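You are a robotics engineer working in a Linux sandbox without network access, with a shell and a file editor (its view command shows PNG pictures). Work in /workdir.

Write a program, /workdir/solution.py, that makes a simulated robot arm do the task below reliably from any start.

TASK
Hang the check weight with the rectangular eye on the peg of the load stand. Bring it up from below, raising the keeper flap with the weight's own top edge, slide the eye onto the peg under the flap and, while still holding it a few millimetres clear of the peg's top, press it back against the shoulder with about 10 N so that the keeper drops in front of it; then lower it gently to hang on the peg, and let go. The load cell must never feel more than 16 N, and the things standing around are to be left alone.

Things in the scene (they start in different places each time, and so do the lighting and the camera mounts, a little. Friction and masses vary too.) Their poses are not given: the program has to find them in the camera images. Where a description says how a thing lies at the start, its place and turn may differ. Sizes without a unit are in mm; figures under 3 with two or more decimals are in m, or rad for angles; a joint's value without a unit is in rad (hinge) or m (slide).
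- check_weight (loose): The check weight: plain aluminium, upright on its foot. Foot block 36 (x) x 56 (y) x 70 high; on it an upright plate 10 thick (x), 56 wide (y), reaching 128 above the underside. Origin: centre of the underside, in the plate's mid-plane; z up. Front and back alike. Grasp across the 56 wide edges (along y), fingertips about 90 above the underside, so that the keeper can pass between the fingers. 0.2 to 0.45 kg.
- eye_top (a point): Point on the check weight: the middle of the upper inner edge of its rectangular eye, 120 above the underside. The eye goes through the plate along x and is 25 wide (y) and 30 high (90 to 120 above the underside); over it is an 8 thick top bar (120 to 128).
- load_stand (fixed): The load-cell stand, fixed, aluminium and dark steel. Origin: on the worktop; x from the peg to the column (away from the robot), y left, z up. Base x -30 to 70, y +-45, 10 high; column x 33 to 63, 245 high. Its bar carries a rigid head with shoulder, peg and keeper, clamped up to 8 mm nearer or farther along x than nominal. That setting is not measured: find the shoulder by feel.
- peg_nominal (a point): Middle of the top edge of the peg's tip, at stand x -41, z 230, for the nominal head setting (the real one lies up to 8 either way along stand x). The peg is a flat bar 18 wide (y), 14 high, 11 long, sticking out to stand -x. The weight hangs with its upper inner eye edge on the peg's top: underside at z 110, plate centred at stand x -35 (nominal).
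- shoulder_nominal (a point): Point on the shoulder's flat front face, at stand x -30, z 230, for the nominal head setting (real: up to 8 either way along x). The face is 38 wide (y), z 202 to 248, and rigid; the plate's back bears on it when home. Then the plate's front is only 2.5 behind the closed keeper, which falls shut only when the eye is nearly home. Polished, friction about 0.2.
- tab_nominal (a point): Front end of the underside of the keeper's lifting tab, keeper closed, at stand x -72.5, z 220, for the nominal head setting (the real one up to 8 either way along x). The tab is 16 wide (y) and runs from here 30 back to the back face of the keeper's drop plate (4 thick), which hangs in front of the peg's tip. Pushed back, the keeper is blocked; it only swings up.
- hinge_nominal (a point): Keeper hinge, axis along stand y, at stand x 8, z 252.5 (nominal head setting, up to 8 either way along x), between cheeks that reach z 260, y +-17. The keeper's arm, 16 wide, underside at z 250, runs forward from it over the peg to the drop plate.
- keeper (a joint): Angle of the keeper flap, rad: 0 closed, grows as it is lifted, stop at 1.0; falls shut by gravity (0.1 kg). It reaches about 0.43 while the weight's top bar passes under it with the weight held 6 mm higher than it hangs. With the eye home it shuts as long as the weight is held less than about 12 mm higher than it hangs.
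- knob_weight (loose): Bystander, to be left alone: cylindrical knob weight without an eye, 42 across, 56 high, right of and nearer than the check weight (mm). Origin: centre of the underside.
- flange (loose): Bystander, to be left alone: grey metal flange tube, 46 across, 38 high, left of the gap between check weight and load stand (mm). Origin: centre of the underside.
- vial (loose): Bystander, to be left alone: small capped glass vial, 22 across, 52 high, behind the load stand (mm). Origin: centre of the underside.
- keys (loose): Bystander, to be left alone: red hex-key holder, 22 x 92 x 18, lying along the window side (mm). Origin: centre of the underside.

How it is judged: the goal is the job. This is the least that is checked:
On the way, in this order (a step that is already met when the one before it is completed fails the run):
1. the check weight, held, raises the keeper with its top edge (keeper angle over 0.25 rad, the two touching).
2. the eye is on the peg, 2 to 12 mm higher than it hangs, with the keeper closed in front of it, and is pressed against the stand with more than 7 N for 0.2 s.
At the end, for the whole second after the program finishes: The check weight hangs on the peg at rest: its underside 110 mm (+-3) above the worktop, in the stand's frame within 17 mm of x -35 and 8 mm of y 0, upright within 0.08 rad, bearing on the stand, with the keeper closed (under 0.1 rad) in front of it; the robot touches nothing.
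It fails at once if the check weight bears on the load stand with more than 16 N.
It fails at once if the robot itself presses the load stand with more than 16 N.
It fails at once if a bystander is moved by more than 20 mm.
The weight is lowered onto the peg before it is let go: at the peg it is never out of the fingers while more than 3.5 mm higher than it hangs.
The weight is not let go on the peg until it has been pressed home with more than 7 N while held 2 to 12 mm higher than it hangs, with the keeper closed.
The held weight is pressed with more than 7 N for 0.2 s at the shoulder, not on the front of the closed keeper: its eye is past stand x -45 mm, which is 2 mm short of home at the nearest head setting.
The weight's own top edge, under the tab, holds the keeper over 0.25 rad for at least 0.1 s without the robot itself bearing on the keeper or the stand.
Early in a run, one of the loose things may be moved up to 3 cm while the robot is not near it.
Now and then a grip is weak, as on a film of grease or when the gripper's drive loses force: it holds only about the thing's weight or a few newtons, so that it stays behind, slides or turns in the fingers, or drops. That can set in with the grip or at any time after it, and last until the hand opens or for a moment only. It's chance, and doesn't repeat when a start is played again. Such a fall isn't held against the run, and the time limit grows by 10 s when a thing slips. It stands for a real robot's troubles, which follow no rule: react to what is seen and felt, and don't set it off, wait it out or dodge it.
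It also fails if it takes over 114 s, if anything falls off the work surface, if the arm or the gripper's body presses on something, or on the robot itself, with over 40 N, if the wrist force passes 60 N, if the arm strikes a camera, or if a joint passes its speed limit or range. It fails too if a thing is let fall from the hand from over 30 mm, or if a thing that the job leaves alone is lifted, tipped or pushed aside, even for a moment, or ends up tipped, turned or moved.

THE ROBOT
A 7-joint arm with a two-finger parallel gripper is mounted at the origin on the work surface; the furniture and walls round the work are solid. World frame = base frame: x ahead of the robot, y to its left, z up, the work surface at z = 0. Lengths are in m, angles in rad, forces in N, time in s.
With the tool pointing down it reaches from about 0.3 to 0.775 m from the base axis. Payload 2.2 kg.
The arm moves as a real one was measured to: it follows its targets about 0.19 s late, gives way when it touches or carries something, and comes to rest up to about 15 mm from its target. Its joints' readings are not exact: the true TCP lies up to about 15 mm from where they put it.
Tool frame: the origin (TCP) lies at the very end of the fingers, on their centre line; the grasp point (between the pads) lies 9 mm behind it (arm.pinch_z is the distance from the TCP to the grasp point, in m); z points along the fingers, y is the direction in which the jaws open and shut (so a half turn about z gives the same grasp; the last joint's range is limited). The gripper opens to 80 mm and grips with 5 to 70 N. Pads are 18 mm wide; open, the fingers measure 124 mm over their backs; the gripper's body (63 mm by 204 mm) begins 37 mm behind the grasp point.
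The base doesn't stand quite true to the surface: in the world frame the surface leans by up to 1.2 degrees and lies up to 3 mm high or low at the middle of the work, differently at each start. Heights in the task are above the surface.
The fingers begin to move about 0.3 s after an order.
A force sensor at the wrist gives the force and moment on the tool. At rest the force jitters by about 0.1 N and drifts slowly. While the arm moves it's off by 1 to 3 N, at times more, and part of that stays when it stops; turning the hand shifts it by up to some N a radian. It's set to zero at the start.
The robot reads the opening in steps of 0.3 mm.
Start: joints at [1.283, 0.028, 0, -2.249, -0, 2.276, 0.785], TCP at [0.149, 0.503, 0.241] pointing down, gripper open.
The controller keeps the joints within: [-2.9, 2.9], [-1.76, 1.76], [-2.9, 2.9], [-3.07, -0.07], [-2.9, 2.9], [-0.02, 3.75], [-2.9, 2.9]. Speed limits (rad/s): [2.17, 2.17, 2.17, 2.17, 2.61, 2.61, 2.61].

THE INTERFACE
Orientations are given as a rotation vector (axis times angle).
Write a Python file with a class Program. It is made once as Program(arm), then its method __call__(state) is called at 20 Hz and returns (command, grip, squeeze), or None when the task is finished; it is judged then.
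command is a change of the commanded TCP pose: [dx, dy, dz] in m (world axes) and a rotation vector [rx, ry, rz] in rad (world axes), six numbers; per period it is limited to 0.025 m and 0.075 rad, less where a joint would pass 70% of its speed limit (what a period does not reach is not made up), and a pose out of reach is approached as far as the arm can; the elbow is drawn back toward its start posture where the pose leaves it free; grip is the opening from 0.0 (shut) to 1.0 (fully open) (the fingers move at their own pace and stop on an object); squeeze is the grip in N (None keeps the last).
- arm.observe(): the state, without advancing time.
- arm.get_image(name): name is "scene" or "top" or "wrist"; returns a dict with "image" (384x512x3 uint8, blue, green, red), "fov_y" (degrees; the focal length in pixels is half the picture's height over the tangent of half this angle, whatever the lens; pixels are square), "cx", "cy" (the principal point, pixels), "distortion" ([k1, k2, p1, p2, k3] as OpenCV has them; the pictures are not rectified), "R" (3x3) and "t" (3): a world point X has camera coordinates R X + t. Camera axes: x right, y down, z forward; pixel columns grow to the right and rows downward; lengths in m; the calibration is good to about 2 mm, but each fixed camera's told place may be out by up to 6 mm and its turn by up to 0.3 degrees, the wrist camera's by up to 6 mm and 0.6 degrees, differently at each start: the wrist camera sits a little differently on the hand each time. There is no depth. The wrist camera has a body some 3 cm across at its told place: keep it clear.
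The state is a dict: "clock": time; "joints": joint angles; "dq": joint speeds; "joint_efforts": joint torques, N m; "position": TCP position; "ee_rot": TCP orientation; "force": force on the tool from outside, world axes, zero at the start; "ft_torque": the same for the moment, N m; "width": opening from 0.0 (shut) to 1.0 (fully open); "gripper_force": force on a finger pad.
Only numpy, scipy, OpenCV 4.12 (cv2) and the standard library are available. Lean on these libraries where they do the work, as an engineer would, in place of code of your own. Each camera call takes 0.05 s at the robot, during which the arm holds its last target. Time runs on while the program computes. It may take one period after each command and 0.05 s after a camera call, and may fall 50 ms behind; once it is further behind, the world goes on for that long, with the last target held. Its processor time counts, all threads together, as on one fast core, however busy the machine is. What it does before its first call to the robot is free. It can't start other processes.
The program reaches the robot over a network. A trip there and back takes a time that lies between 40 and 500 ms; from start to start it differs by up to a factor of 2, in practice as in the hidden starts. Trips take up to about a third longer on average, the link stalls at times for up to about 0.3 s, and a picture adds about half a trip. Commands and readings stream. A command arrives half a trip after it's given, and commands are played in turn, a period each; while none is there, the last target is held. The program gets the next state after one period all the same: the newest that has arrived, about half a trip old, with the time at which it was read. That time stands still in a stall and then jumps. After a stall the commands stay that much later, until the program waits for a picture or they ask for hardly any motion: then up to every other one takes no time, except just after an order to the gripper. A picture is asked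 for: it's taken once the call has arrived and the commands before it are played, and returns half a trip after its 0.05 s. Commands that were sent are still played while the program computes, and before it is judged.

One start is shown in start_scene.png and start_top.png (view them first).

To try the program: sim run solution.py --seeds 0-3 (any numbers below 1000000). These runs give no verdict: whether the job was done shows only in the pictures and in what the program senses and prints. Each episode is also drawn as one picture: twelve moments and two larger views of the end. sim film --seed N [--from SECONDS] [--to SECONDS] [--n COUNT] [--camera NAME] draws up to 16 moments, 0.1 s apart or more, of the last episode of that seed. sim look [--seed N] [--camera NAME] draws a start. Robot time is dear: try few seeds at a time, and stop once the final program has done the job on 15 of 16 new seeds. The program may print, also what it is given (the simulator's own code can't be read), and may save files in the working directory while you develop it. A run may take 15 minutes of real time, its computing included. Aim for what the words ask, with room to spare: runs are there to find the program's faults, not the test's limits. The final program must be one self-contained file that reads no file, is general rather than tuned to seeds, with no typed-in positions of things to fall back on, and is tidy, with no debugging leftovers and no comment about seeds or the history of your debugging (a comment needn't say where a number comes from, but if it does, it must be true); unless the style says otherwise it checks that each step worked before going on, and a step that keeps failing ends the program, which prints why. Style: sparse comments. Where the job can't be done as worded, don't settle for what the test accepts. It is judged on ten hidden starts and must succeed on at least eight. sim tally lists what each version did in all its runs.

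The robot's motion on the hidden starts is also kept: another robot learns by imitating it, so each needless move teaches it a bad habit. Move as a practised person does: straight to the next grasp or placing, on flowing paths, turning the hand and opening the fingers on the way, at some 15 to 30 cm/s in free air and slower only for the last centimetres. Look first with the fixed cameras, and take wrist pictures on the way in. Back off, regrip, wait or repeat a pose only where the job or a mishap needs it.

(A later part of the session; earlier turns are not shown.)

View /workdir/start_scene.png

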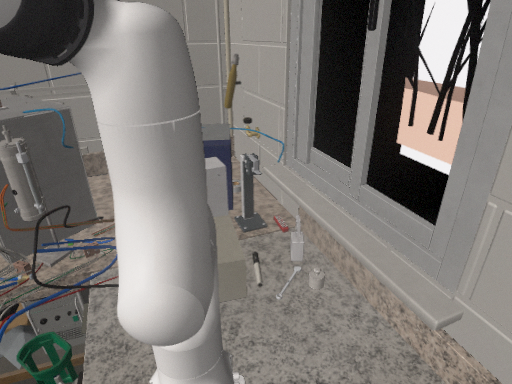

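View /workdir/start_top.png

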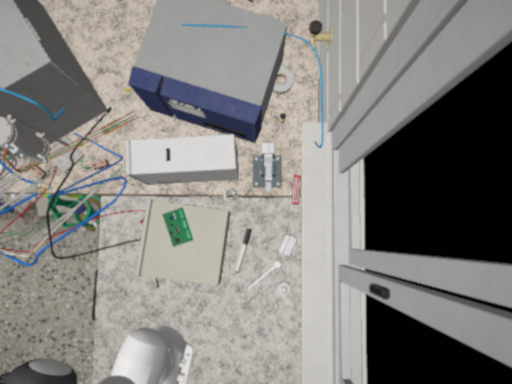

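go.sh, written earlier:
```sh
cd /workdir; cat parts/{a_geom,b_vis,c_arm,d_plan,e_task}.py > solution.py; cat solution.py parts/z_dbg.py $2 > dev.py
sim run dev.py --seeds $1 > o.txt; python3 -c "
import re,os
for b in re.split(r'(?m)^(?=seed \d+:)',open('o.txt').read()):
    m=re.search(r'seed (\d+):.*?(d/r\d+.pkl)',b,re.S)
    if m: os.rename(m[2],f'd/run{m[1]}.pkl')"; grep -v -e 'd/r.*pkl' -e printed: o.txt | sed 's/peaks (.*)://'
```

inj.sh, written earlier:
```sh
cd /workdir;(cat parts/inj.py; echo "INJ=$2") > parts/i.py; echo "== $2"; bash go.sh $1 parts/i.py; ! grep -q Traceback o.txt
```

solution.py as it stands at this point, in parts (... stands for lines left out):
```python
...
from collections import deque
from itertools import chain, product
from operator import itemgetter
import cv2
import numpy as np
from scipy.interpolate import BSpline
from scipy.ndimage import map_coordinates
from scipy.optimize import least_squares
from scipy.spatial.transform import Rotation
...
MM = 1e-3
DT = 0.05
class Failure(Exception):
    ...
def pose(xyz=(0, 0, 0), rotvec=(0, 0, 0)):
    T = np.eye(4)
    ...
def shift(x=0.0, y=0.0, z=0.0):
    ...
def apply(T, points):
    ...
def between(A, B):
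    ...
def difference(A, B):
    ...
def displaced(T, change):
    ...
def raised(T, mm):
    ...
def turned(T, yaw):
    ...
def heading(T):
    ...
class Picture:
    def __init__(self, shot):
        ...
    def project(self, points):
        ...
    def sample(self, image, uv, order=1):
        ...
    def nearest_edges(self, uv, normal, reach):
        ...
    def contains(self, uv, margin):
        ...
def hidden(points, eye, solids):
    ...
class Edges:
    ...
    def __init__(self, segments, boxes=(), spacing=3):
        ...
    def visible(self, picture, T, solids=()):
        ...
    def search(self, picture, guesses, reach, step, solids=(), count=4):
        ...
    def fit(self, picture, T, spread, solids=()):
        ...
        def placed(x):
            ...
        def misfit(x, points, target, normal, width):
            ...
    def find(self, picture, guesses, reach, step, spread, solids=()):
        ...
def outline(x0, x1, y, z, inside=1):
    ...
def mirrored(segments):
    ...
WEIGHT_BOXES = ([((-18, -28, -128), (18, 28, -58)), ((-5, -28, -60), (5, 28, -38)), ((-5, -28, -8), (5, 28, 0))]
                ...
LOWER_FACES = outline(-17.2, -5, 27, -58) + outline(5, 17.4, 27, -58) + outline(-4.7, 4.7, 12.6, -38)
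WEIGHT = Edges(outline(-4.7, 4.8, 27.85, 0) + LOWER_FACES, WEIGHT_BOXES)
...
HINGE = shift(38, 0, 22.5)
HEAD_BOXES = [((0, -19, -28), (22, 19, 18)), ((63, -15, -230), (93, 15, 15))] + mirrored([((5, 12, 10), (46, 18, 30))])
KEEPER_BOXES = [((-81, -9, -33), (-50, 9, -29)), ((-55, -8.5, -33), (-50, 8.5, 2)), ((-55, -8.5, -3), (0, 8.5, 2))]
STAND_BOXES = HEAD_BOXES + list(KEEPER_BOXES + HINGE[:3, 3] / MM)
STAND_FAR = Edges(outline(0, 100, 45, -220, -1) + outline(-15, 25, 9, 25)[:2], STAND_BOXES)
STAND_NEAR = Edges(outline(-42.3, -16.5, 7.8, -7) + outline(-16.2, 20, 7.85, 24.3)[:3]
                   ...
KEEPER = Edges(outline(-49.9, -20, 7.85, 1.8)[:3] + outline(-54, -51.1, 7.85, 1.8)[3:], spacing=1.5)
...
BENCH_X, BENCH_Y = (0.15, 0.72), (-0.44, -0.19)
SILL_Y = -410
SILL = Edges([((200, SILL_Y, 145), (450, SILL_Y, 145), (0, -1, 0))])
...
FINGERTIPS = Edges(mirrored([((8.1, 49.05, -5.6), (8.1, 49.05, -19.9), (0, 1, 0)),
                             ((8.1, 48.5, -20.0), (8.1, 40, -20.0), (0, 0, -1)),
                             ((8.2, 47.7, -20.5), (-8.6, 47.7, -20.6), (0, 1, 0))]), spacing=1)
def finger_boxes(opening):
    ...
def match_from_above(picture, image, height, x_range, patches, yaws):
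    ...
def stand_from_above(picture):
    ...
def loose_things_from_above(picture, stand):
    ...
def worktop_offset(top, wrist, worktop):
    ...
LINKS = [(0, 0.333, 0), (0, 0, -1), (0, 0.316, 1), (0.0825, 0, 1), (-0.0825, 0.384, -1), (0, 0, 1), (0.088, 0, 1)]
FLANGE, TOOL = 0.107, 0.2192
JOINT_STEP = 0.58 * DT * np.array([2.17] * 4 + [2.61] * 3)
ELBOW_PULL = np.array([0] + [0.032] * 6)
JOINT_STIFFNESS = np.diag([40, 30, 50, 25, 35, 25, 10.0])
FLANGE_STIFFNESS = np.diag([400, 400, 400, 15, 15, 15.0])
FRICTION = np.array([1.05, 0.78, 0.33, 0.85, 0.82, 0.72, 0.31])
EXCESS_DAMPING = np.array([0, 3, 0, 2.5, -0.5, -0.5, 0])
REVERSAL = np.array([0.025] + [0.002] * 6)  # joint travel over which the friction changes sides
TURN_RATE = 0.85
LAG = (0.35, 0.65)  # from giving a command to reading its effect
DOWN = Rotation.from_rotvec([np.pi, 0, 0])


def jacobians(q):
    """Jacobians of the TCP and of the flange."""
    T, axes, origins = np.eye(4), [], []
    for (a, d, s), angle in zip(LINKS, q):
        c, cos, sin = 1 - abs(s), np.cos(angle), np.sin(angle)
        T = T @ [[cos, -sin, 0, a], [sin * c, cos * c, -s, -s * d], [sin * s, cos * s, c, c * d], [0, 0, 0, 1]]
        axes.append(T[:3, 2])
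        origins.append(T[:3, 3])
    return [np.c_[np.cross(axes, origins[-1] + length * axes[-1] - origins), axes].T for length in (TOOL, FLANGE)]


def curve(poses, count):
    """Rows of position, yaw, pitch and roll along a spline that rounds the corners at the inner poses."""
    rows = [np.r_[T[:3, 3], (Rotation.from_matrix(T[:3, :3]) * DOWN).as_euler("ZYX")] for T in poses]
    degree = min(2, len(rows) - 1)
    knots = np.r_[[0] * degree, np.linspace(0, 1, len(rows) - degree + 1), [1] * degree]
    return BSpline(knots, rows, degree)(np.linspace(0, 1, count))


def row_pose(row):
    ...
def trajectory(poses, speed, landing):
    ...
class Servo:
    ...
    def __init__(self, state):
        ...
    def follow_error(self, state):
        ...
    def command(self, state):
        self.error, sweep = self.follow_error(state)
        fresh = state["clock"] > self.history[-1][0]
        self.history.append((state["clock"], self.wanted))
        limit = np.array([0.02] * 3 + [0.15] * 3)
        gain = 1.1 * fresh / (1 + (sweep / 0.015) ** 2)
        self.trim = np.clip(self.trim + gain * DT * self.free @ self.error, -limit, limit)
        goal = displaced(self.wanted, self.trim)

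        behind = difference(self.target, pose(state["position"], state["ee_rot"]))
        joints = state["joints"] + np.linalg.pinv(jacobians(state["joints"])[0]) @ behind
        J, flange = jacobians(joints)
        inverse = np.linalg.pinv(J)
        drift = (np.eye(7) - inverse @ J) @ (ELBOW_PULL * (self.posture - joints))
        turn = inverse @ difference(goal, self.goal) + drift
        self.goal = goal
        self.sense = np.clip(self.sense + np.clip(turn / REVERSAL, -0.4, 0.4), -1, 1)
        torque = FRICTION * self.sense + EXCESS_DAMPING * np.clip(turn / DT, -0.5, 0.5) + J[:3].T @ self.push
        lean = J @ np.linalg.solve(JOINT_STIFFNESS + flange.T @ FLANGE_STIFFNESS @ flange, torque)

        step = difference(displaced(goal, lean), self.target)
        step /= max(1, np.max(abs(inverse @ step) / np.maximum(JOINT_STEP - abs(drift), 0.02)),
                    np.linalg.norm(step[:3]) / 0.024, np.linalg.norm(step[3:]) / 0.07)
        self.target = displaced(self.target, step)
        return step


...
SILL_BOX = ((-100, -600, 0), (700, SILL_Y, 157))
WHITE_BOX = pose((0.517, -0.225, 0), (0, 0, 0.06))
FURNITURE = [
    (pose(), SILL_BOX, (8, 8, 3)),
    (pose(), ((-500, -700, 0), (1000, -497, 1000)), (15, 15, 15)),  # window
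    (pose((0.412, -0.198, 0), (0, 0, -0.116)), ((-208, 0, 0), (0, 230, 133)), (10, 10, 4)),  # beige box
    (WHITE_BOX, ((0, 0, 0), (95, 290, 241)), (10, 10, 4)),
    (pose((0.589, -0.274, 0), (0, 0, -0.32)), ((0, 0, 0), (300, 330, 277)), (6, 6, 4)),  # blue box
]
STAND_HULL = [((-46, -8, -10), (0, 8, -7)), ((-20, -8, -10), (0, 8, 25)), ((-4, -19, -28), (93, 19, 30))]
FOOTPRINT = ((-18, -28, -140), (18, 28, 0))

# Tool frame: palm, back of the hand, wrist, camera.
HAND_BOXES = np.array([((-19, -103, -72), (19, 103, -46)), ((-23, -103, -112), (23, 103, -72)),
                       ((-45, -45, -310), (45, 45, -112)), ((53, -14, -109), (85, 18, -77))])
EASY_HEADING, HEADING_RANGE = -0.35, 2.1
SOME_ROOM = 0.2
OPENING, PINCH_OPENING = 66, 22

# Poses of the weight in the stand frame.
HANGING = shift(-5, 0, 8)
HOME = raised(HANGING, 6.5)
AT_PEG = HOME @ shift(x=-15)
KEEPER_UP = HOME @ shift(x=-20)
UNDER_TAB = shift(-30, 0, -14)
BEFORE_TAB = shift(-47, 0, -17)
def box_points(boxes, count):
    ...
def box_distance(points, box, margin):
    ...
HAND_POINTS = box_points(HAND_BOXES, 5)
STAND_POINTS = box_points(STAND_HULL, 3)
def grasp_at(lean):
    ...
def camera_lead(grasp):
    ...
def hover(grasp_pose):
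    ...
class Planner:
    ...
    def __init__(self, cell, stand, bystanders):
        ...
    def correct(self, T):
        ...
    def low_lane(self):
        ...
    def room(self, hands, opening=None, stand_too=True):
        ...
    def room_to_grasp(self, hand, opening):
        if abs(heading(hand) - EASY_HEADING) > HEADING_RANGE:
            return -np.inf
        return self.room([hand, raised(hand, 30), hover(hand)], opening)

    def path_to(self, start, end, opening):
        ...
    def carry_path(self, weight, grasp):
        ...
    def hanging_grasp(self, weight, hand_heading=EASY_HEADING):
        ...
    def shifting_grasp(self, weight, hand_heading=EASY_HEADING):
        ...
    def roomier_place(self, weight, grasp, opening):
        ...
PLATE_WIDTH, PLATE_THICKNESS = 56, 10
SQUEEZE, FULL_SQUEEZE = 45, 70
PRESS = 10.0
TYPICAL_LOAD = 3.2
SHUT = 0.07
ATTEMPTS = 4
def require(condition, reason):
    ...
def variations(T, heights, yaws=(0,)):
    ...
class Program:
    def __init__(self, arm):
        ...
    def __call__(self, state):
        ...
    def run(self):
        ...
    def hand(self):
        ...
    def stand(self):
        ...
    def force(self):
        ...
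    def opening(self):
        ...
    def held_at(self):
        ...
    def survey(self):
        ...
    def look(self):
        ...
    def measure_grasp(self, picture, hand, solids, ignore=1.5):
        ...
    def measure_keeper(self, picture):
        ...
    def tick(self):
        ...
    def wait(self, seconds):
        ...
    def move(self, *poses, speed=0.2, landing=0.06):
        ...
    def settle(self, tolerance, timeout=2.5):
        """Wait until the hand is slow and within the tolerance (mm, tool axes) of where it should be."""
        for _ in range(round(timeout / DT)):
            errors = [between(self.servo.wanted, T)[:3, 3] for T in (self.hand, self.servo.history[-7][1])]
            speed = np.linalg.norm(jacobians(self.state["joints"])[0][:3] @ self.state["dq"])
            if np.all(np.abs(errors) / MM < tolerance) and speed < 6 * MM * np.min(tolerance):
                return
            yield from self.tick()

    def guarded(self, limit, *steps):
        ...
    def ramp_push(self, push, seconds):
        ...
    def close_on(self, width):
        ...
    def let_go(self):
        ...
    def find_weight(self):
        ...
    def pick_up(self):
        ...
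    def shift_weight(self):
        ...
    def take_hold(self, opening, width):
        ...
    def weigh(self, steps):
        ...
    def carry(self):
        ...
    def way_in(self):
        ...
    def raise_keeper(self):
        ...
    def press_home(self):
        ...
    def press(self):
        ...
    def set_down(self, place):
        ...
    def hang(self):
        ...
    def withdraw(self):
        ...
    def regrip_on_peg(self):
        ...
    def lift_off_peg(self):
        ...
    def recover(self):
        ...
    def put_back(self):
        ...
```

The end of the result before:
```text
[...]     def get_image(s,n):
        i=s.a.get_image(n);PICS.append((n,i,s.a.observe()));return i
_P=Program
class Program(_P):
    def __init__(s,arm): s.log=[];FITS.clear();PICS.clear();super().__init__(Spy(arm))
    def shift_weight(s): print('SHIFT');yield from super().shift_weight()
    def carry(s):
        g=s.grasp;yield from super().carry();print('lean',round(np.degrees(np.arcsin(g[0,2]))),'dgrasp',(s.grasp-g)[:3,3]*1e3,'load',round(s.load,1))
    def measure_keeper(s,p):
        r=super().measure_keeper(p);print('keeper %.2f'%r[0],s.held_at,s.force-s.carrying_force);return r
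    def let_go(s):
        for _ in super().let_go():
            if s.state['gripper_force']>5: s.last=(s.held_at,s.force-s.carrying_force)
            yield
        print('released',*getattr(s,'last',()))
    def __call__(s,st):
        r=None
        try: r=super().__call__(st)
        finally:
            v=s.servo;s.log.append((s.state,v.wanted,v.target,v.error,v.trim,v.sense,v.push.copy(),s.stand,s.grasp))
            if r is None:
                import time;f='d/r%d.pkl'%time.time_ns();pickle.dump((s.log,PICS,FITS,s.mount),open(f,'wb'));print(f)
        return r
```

```bash
cd /workdir && cat > p1.py <<'E'
from ed import F
with F('c_arm') as f:
    f.sub('def jacobians(q):','def curve(', '''def kinematics(q):
    """The TCP's pose, and the Jacobians of the TCP and of the flange."""
    T, axes, origins = np.eye(4), [], []
    for (a, d, s), angle in zip(LINKS, q):
        c, cos, sin = 1 - abs(s), np.cos(angle), np.sin(angle)
        T = T @ [[cos, -sin, 0, a], [sin * c, cos * c, -s, -s * d], [sin * s, cos * s, c, c * d], [0, 0, 0, 1]]
        axes.append(T[:3, 2])
        origins.append(T[:3, 3])
    jacobians = [np.c_[np.cross(axes, origins[-1] + length * axes[-1] - origins), axes].T for length in (TOOL, FLANGE)]
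    return T @ pose((0, 0, TOOL), (0, 0, -np.pi / 4)), *jacobians


def last_joint(hand):
    """Angle of the last joint at this pose, with the elbow up."""
    bearing = np.arctan2(hand[1, 3], hand[0, 3])
    q = np.array([bearing, 0.3, 0, -2.2, 0, 2.5, bearing - heading(hand) + np.pi / 4])
    for _ in range(4):
        T, J, _ = kinematics(q)
        q += np.insert(np.linalg.solve(np.delete(J, 2, axis=1), difference(hand, T)), 2, 0).clip(-0.7, 0.7)
    return q[6]


''')
    f.r('np.linalg.pinv(jacobians(state["joints"])[0])','np.linalg.pinv(kinematics(state["joints"])[1])')
    f.r('J, flange = jacobians(joints)','_, J, flange = kinematics(joints)')
with F('e_task') as f:
    f.r('jacobians(self.state["joints"])[0][:3]','kinematics(self.state["joints"])[1][:3]')
E
cat ed.py; python3 p1.py; grep -n "def curve" -B3 -A3 parts/c_arm.py; cat parts/{a_geom,b_vis,c_arm,d_plan,e_task}.py > solution.py
cat > t10.py <<'E'
import pickle,glob,numpy as np,time
from solution import *
np.set_printoptions(precision=2,suppress=True)
for f in sorted(glob.glob('d/run*.pkl')):
    try: log=pickle.load(open(f,'rb'))[0]
    except Exception as e: continue
    S=[l[0] for l in log]
    s=max(S,key=lambda s:s['joints'][6]);H=pose(s['position'],s['ee_rot'])
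    t=time.time();q=last_joint(H);t=time.time()-t
    print(f,s['joints'],round(q,2),round(np.degrees(heading(H))),round(t*1e3,1), abs(kinematics(s['joints'])[0]-H).max().round(4))
E
python3 t10.py
```

```text
class F:
    def __init__(s,n): s.n=f'/workdir/parts/{n}.py'
    def __enter__(s): s.s=open(s.n).read();return s
    def __exit__(s,t,*a):
        if t is None: open(s.n,'w').write(s.s)
    def r(s,a,b):
        assert a in s.s,a
        s.s=s.s.replace(a,b)
    def sub(s,a,b,new):
        i=s.s.index(a);j=s.s.index(b,i) if b else len(s.s);s.s=s.s[:i]+new+s.s[j:]
36-    return q[6]
37-
38-
39:def curve(poses, count):
40-    """Rows of position, yaw, pitch and roll along a spline that rounds the corners at the inner poses."""
41-    rows = [np.r_[T[:3, 3], (Rotation.from_matrix(T[:3, :3]) * DOWN).as_euler("ZYX")] for T in poses]
42-    degree = min(2, len(rows) - 1)
d/run0.pkl [-0.7   0.15 -0.17 -2.56 -0.87  2.97  2.08] 2.12 -76 3.2 0.0
d/run1.pkl [-0.49  0.18 -0.2  -2.25 -0.18  2.4   2.58] 2.62 -134 3.0 0.0
d/run10.pkl [ 1.28  0.03 -0.   -2.25  0.    2.28  0.79] 0.79 73 3.6 0.0
d/run100.pkl [ 1.28  0.03 -0.   -2.25  0.    2.28  0.79] 0.79 73 2.3 0.0
d/run101.pkl [ 1.28  0.03 -0.   -2.25 -0.    2.28  0.79] 0.79 73 2.6 0.0
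d/run102.pkl [ 1.28  0.03 -0.   -2.25 -0.    2.28  0.79] 0.79 73 2.4 0.0
d/run103.pkl [ 1.28  0.03 -0.   -2.25  0.    2.28  0.79] 0.79 73 2.3 0.0
d/run104.pkl [-0.14  0.29 -0.49 -2.35 -0.84  2.56  2.86] 2.95 -112 3.8 0.0
d/run105.pkl [-0.55  0.2  -0.13 -2.42 -0.74  2.66  2.57] 2.59 -103 2.4 0.0
d/run106.pkl [ 0.01  0.33 -0.86 -2.47 -0.89  3.26  2.02] 2.5 -62 2.4 0.0
d/run107.pkl [-0.48  0.17 -0.16 -2.27 -0.44  2.33  2.84] 2.86 -136 2.3 0.0
d/run108.pkl [-0.71  0.14 -0.09 -2.49 -0.28  2.64  2.57] 2.59 -134 2.4 0.0
d/run109.pkl [-0.09  0.23 -0.58 -2.45 -1.21  2.76  2.88] 2.95 -93 3.7 0.0
d/run11.pkl [ 1.04 -0.37 -0.16 -2.59 -0.07  2.3   0.79] 0.73 53 3.1 0.0
d/run12.pkl [-0.59  0.14 -0.19 -2.45 -0.79  2.97  1.87] 1.92 -63 2.9 0.0
d/run13.pkl [-0.48  0.26 -0.15 -2.35 -0.16  2.73  1.47] 1.54 -67 2.9 0.0
d/run14.pkl [ 1.28  0.03 -0.   -2.25  0.    2.28  0.79] 0.79 73 3.3 0.0
d/run15.pkl [-0.16 -0.33 -0.41 -2.69 -0.26  2.72  0.92] 0.72 -28 3.4 0.0
d/run16.pkl [-0.51  0.31 -0.19 -2.23 -0.4   2.56  2.54] 2.6 -121 2.9 0.0
d/run17.pkl [-0.5   0.18 -0.19 -2.29 -0.51  2.47  2.54] 2.58 -117 3.3 0.0
d/run18.pkl [-1.38  0.27  0.59 -2.43 -1.93  2.87  2.87] 3.56 -61 2.2 0.0
d/run19.pkl [ 1.28  0.03 -0.   -2.25  0.    2.28  0.79] 0.79 73 3.3 0.0
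d/run2.pkl [-0.33  0.12 -0.27 -2.42 -0.17  2.63  1.74] 1.78 -81 3.1 0.0
d/run20.pkl [-0.32  0.26 -0.29 -2.37 -0.88  2.69  2.73] 2.79 -100 4.1 0.0
d/run21.pkl [-0.58  0.24 -0.11 -2.37 -0.15  2.75  1.18] 1.22 -54 3.0 0.0
d/run22.pkl [-0.67  0.18 -0.18 -2.52 -0.92  2.93  2.18] 2.22 -77 3.9 0.0
d/run23.pkl [-0.61  0.2  -0.17 -2.46 -0.84  2.81  2.39] 2.43 -91 3.0 0.0
d/run24.pkl [-0.71  0.13 -0.09 -2.45 -1.36  3.07  2.28] 2.29 -54 3.1 0.0
d/run3.pkl [ 1.12 -0.24 -0.13 -2.48 -0.04  2.29  0.79] 0.75 58 3.2 0.0
d/run4.pkl [-0.13 -0.24 -0.47 -2.46 -0.17  2.39  0.88] 0.76 -32 2.3 0.0
d/run5.pkl [-0.13 -0.51 -0.42 -2.66 -0.24  2.32  0.9 ] 0.68 -27 2.8 0.0
d/run502.pkl [-1.02  0.05  0.24 -2.48 -1.58  2.48  2.87] 2.84 -81 2.7 0.0
d/run6.pkl [ 1.28  0.03 -0.   -2.25  0.    2.28  0.79] 0.79 73 3.1 0.0
d/run7.pkl [ 1.28  0.03 -0.   -2.25 -0.    2.28  0.79] 0.79 73 2.9 0.0
d/run8.pkl [ 1.28  0.03 -0.   -2.25  0.    2.28  0.79] 0.79 73 2.6 0.0
d/run9.pkl [-0.65  0.14 -0.18 -2.59 -1.    3.03  2.03] 2.07 -62 2.6 0.0
```

```bash
cd /workdir && cat t9.py; cat > t11.py <<'E'
import pickle,glob,numpy as np,time
from solution import *
np.set_printoptions(precision=2,suppress=True)
for n in (502,104,107,109,18,20):
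    log=pickle.load(open(f'd/run{n}.pkl','rb'))[0]
    l=max(log[::3],key=lambda l:last_joint(l[1]))
    print(n,l[0]['clock'],last_joint(l[1]),l[0]['joints'],np.degrees((Rotation.from_matrix(l[1][:3,:3])*DOWN).as_euler('ZYX')),l[3]*1e3)
E
python3 t11.py; ls *.py
```

```text
from solution import *
import pickle,glob,kin
np.set_printoptions(precision=2,suppress=True,linewidth=170)
l,P,F,m=pickle.load(open('d/run502.pkl','rb'))
for x in l:
    if 9<x[0]['clock']<14 and int(x[0]['clock']*20)%16==0: q=x[0]['joints'];print(q,np.linalg.norm(kin.fk(q,frames=True)[5,:3,3]-[0,0,.333]))
c=pickle.load(open('d/s2.pkl','rb'))['top'];ims=[];R=[]
for f in sorted(glob.glob('lk/*')):
    c['image']=cv2.imread(f);p=Picture(c);S,a=stand_from_above(p);W,b,B=loose_things_from_above(p,S);R.append((a,b))
    if a<.8 or b<.75: print(f,a,b,S[:3,3],W[:3,3])
    im=cv2.resize(c['image'][115:270,225:315],None,fx=1.6,fy=1.6,interpolation=cv2.INTER_CUBIC)
    for T,sg in((S,outline(0,100,45,-220)[:2]+outline(-42,-16,8,-7)),(W,outline(-18,18,28,-58))):
        for s in sg:
            u=((p.project(apply(T,np.array(s[:2])*MM))-[225,115]+.5)*1.6).astype(int);cv2.line(im,u[0],u[1],(0,0,255))
    ims.append(im)
print(np.min(R,0));ims+=[im*0]*3;cv2.imwrite('v.png',np.vstack([np.hstack(ims[i:i+14]) for i in range(0,84,14)]))
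502 11.4667 2.947465943498681 [-0.79  0.11  0.   -2.46 -1.57  2.5   2.87] [-81.4  -48.97 -12.23] [ -7.37   7.02 -39.93 -43.99 -32.45   2.16]
104 14.3583 2.954652735799968 [-0.17  0.26 -0.47 -2.35 -0.84  2.55  2.86] [-112.6   -32.48   -0.49] [-1.72 -2.11 -0.33 -2.6   7.37 -5.15]
107 7.55 2.860682329832973 [-0.48  0.04 -0.14 -2.32 -0.44  2.26  2.78] [-135.  -20.   -0.] [  0.94  -0.3   -8.07  -3.54  -0.3  -15.33]
109 15.05 2.9285995819905435 [-0.26  0.19 -0.4  -2.44 -1.21  2.71  2.87] [-93.6  -33.79   0.53] [ 0.76 -0.67 -0.2   2.96 -2.2  -5.72]
18 10.3667 3.56210768340606 [-1.12  0.17  0.33 -2.45 -1.88  2.94  2.87] [-61.09 -33.21   0.54] [ 0.01  0.48  0.23 17.09  9.2  -2.74]
20 22.7083 2.7845390742111777 [-0.31  0.22 -0.29 -2.38 -0.88  2.66  2.71] [-99.51 -27.24   1.01] [ 0.   -1.18 -0.41  6.21 -1.98  4.86]
cal.py
dev.py
ed.py
ex1.py
ex2.py
ex3.py
ex4.py
grab.py
id.py
id2.py
id3.py
kin.py
off.py
p1.py
pl.py
plot.py
show.py
solution.py
t0.py
t1.py
t10.py
t11.py
t2.py
t3.py
t4.py
t5.py
t6.py
t7.py
t8.py
t9.py
tail.py
vis.py
```

```bash
cd /workdir && cat > p2.py <<'E'
from ed import F
with F('d_plan') as f:
    f.r('''        return self.room([hand, raised(hand, 30), hover(hand)], opening)
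''','''        room = self.room([hand, raised(hand, 30), hover(hand)], opening)
        return -1 if room > -1 and last_joint(hand) > LAST_JOINT_LIMIT else room
''')
    f.r('SOME_ROOM = 0.2','LAST_JOINT_LIMIT = 2.83\nSOME_ROOM = 0.2')
E
python3 p2.py;cat parts/{a_geom,b_vis,c_arm,d_plan,e_task}.py > solution.py
cat > t12.py <<'E'
import solution as s
from solution import *
import pickle,glob,os,time
np.set_printoptions(precision=0,suppress=True,linewidth=170)
if not os.path.exists('d/sv.pkl'):
    c=pickle.load(open('d/s2.pkl','rb'))['top'];o=[]
    for f in sorted(glob.glob('lk/*')):
        c['image']=cv2.imread(f);p=Picture(c);S,a=stand_from_above(p);W,b,B=loose_things_from_above(p,S)
        sill,_=SILL.find(p,[pose()],14,2,(0.1,5,0.1,0.01,0.01,0.01));o.append((f,shift(y=sill[1,3]/MM),S,B,W))
    pickle.dump(o,open('d/sv.pkl','wb'))
eu=lambda T:np.degrees((Rotation.from_matrix(T[:3,:3])*DOWN).as_euler('ZYX'))
n=[0,0]
for f,c,S,B,W in pickle.load(open('d/sv.pkl','rb')):
    r=[]
    for k,lim in enumerate((9,2.83)):
        s.LAST_JOINT_LIMIT=lim;P=Planner(c,S,B);t=time.time();room,w,g=P.hanging_grasp(W);o=f'{room:.2f} {eu(w@g)}'
        if room<SOME_ROOM:
            n[k]+=1
            room,g,op=P.shifting_grasp(W);pl=P.roomier_place(W,g,op);o=f'SHIFT {room:.2f} {op} {eu(W@g)} {None if pl is None else (pl-W)[:2,3]*1e3}'
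        r.append(o)
    if r[0]!=r[1] or 'SHIFT' in o: print(f,(between(c,W)[:2,3]*1e3),round(np.degrees(heading(W))),r[0] if r[0]!=r[1] else '','->',r[1],round(time.time()-t,2))
print(n)
E
python3 t12.py
```

```text
lk/2000.png [ 336. -336.] 54 1.00 [-126.  -20.   -0.] -> 1.00 [-126.  -14.    0.] 0.03
lk/2003.png [ 414. -319.] 171 SHIFT 1.00 22 [-99. -32.  -0.] [0. 0.] -> SHIFT 1.00 22 [-99. -20.  -0.] [0. 0.] 0.28
lk/2006.png [ 368. -351.] 9  -> SHIFT 1.00 22 [-81.   0.   0.] [ 0. 30.] 0.39
lk/2009.png [ 382. -372.] 18  -> SHIFT 1.00 22 [-72.   0.   0.] [-30.  45.] 0.76
lk/2012.png [ 386. -321.] 27 SHIFT 1.00 22 [-63. -32.  -0.] [-15.  45.] -> SHIFT 0.45 22 [-63. -20.   0.] [-15.  45.] 0.75
lk/2019.png [ 356. -361.] 18 SHIFT 1.00 22 [-72. -32.   0.] [ 0. 30.] -> SHIFT 1.00 22 [-72. -20.   0.] [ 0. 30.] 0.33
lk/2023.png [ 418. -333.] 0  -> SHIFT 1.00 70 [  0. -29. -11.] [0. 0.] 0.3
lk/2024.png [ 420. -320.] 162  -> SHIFT 1.00 70 [-18. -17. -11.] [ 0. 30.] 0.21
lk/2027.png [ 324. -360.] 153  -> SHIFT 1.00 22 [63. -0. -0.] [ 0. 30.] 0.26
lk/2039.png [ 392. -307.] 90  -> SHIFT 1.00 22 [ 0. -9.  0.] [  0. -15.] 0.25
lk/2043.png [ 328. -360.] 18  -> SHIFT 1.00 22 [-72.   0.   0.] [ 0. 30.] 0.32
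lk/2046.png [ 416. -322.] 162 SHIFT 0.76 22 [-108.  -32.   -0.] [ 0. 30.] -> SHIFT 0.51 70 [-18. -40. -11.] [-15.  15.] 0.32
lk/2055.png [ 406. -365.] 135  -> SHIFT 1.00 22 [45.  0.  0.] [0. 0.] 0.25
lk/2060.png [ 406. -352.] 27  -> SHIFT 1.00 22 [-63.   9.  -0.] [ 0. 30.] 0.31
lk/2061.png [ 406. -286.] 63 SHIFT 1.00 22 [-27. -32.  -0.] [0. 0.] -> SHIFT 1.00 22 [-27. -32.  -0.] [-15. -15.] 0.38
lk/2062.png [ 420. -382.] 63  -> SHIFT 0.16 22 [-27.  -9.   0.] [-15.  30.] 0.31
lk/2072.png [ 408. -373.] 90 SHIFT 1.00 70 [-90. -40.  11.] [ 0. 15.] -> SHIFT 0.05 22 [ 0. -9.  0.] [ 0. 15.] 0.35
lk/2074.png [ 430. -303.] 81  -> SHIFT 0.95 22 [ -9. -32.  -0.] [-15.   0.] 0.47
lk/2076.png [ 424. -295.] 162  -> SHIFT 1.00 70 [-18. -40.   0.] [-15.   0.] 0.26
[18, 18]
```

```bash
cd /workdir && cat > p3.py <<'E'
from ed import F
with F('e_task') as f:
    f.r('self.holding = self.on_peg = self.blocked = False','self.holding = self.on_peg = self.blocked = self.lost = False')
    f.r('''            if match > 0.6:
                break
        require(match > 0.6, "the weight is not seen standing''','''            self.lost = match < 0.62
            if not self.lost:
                break
        require(not self.lost, "the weight is not seen standing''')
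    f.r('''        if self.hand[2, 3] > lookout[2, 3] - 10 * MM:  # it may have fallen anywhere on the way
''','''        carried_off = not self.blocked and np.linalg.norm((self.hand - lookout)[:2, 3]) > 50 * MM
        if self.lost or carried_off:
''')
    f.r('''        self.servo.free = np.eye(6)
        self.servo.wanted = self.hand
        self.servo.push = np.array([0, 0, self.load if''','''        self.servo.free = np.eye(6)
        self.servo.wanted = self.hand
        if self.blocked:
            yield from self.wait(0.7)
            self.servo.catch_up(self.hand)
        self.servo.push = np.array([0, 0, self.load if''')
with F('c_arm') as f:
    f.r('''    def follow_error(''','''    def catch_up(self, hand):
        """Start afresh from the hand's pose if the controller has refused part of the commanded motion."""
        if np.linalg.norm((self.target - hand)[:3, 3]) > 30 * MM:
            self.wanted = self.goal = self.target = hand
            self.trim = np.zeros(6)

    def follow_error(''')
E
python3 p3.py; bash go.sh 502,511 || true
```

```text
seed 502: ran (37.63 s, 1.01 s of it while the program computed)
   {'wrist_N': 9.97, 'joint_speed': 0.48}
    SHIFT
    released [-248.8  -14.7 -101.4] [-0.7  0.7  4. ]
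    lean 20 dgrasp [ 0.2 -0.1 -0.3] load 3.9
    keeper 0.39 [-24.3   1.9  12.1] [ 0.1  0.  -1.2]
    keeper -0.06 [-6.  -0.1 15.5] [-9.5  0.4  1.1]
    released [-7.3  0.   8.3] [0.4 0.2 4.3]
    keeper 0.00 [-46.5  -0.4  34.2] [-0.1 -0.3  3.5]
    The weight hangs on the peg behind the closed keeper.
seed 511: ran (27.16 s, 0.93 s of it while the program computed)
   {'wrist_N': 10.02, 'joint_speed': 0.27}
    lean 9 dgrasp [-1.1 -0.1  0. ] load 3.3
    keeper 0.34 [-24.9   1.4  11.9] [-0.1  0.  -0.6]
    keeper -0.07 [-5.6 -0.2 15.8] [-9.8 -1.3  1.7]
    released [-6.1  0.6  8.3] [-0.5  0.6  3.7]
    keeper -0.05 [-61.9   0.5  33.6] [0.2 0.  3.4]
    The weight hangs on the peg behind the closed keeper.
seed 502 drawn, picture: /workdir/pics/film_104_502.png
seed 511 drawn, picture: /workdir/pics/film_104_511.png
2 run
```

```bash
cd /workdir && cat inj.sh; cat parts/*inj* 2>/dev/null; ls parts
```

View /workdir/pics/film_104_502.png

```text
cd /workdir;(cat parts/inj.py; echo "INJ=$2") > parts/i.py; echo "== $2"; bash go.sh $1 parts/i.py; ! grep -q Traceback o.txt

_Q=Program
class Program(_Q):
    def __init__(s,arm): s.ph=None;s.n=0;s.done=False;s.t=None;super().__init__(arm)
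    def carry(s): s.ph='carry';s.n=0;yield from super().carry()
    def raise_keeper(s): s.ph='up';s.n=0;yield from super().raise_keeper()
    def press(s): s.ph='press';s.n=0;yield from super().press()
    def __call__(s,st):
        r=super().__call__(st);s.n+=1
        if r is None or s.done: return r
        c,g,f=r;ph,n,kind=INJ
        if s.t is None and s.ph==ph and s.n>=n: s.t=0;print('INJECT',st['clock'])
        if s.t is not None:
            s.t+=1
            if g>.6: s.done=True
            elif kind=='drop':
                g=.74;s.done=s.t>(16 if n==1 else 7)
            else: f=5
        return c,g,f
a_geom.py
b_vis.py
c_arm.py
d_plan.py
e_task.py
ex3.py
ex4.py
i.py
inj.py
miss.py
z_dbg.py
```

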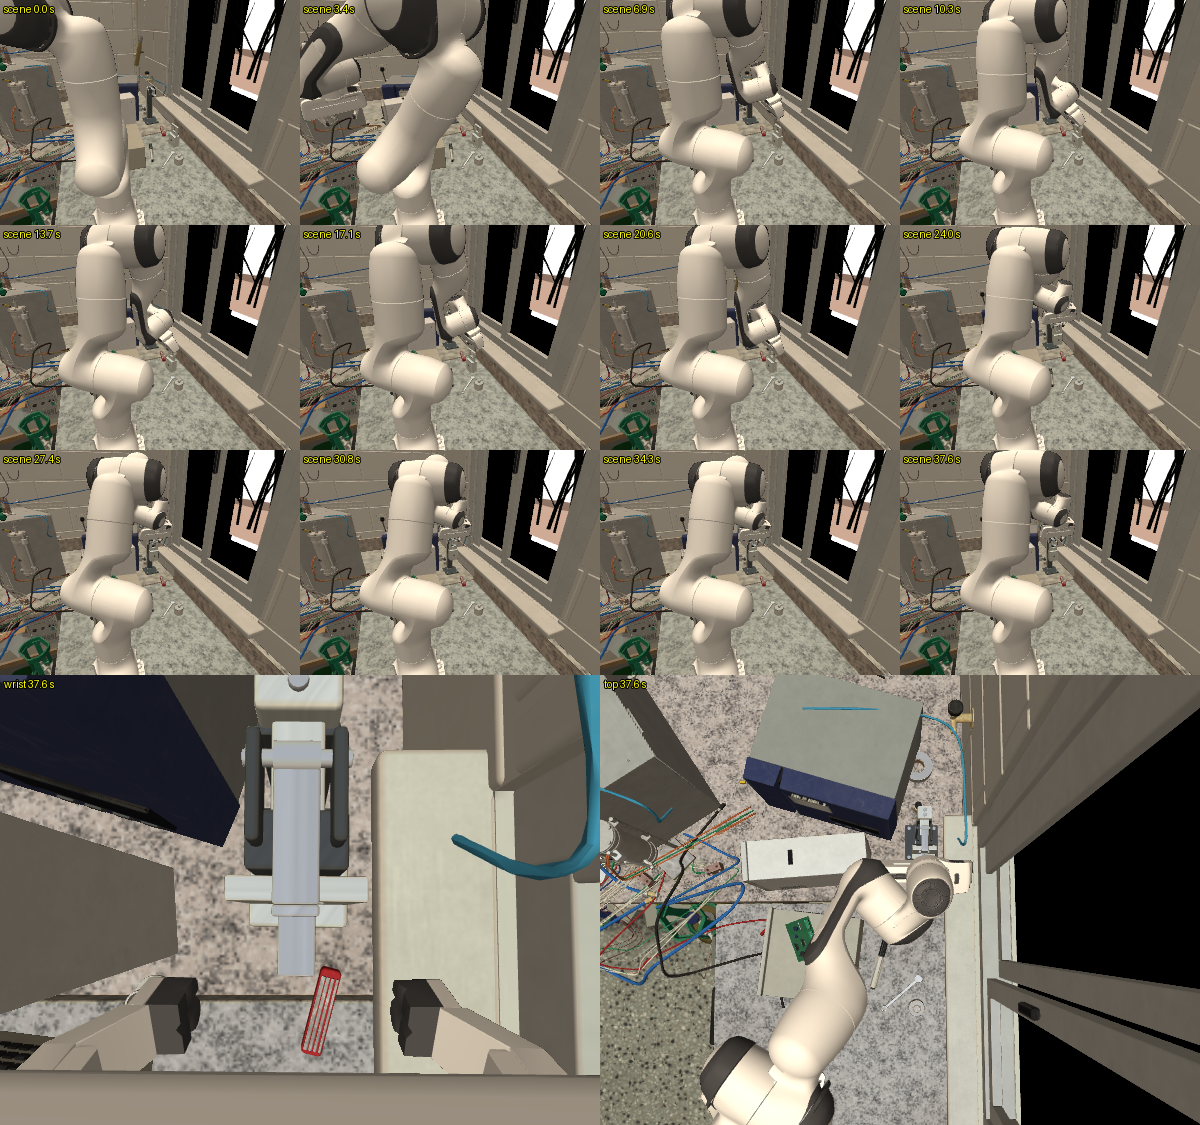

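```bash
cd /workdir && bash inj.sh 511 "('carry',1,'drop')"; awk 'length>120' solution.py; python3 -m pyflakes solution.py 2>&1 | head; grep -n -i -e seed -e debug solution.py
```

```text
== ('carry',1,'drop')
seed 511: ran (38.13 s, 1.8 s of it while the program computed)
   {'wrist_N': 10.31, 'joint_speed': 0.49}
    INJECT 10.65
    Attempt 1: the weight slipped out of the fingers.
    released
      fit 4 WEIGHT [ 430.1 -324.5  130.1   -1.3    0.2  -10.9] 0.56
    lean 9 dgrasp [ 0.4 -0.1  0.3] load 3.3
    keeper 0.29 [-23.6   3.1  12.1] [ 0.   0.1 -0.6]
    keeper -0.05 [-5.7 -0.5 15.6] [-10.3  -1.3   1.9]
    released [-6.1  0.1  8.7] [-0.5  0.5  3.7]
    keeper -0.06 [-64.5  -0.2  33.5] [ 0.1 -0.1  3.1]
    The weight hangs on the peg behind the closed keeper.
seed 511 drawn, picture: /workdir/pics/film_105_511.png
1 run
```

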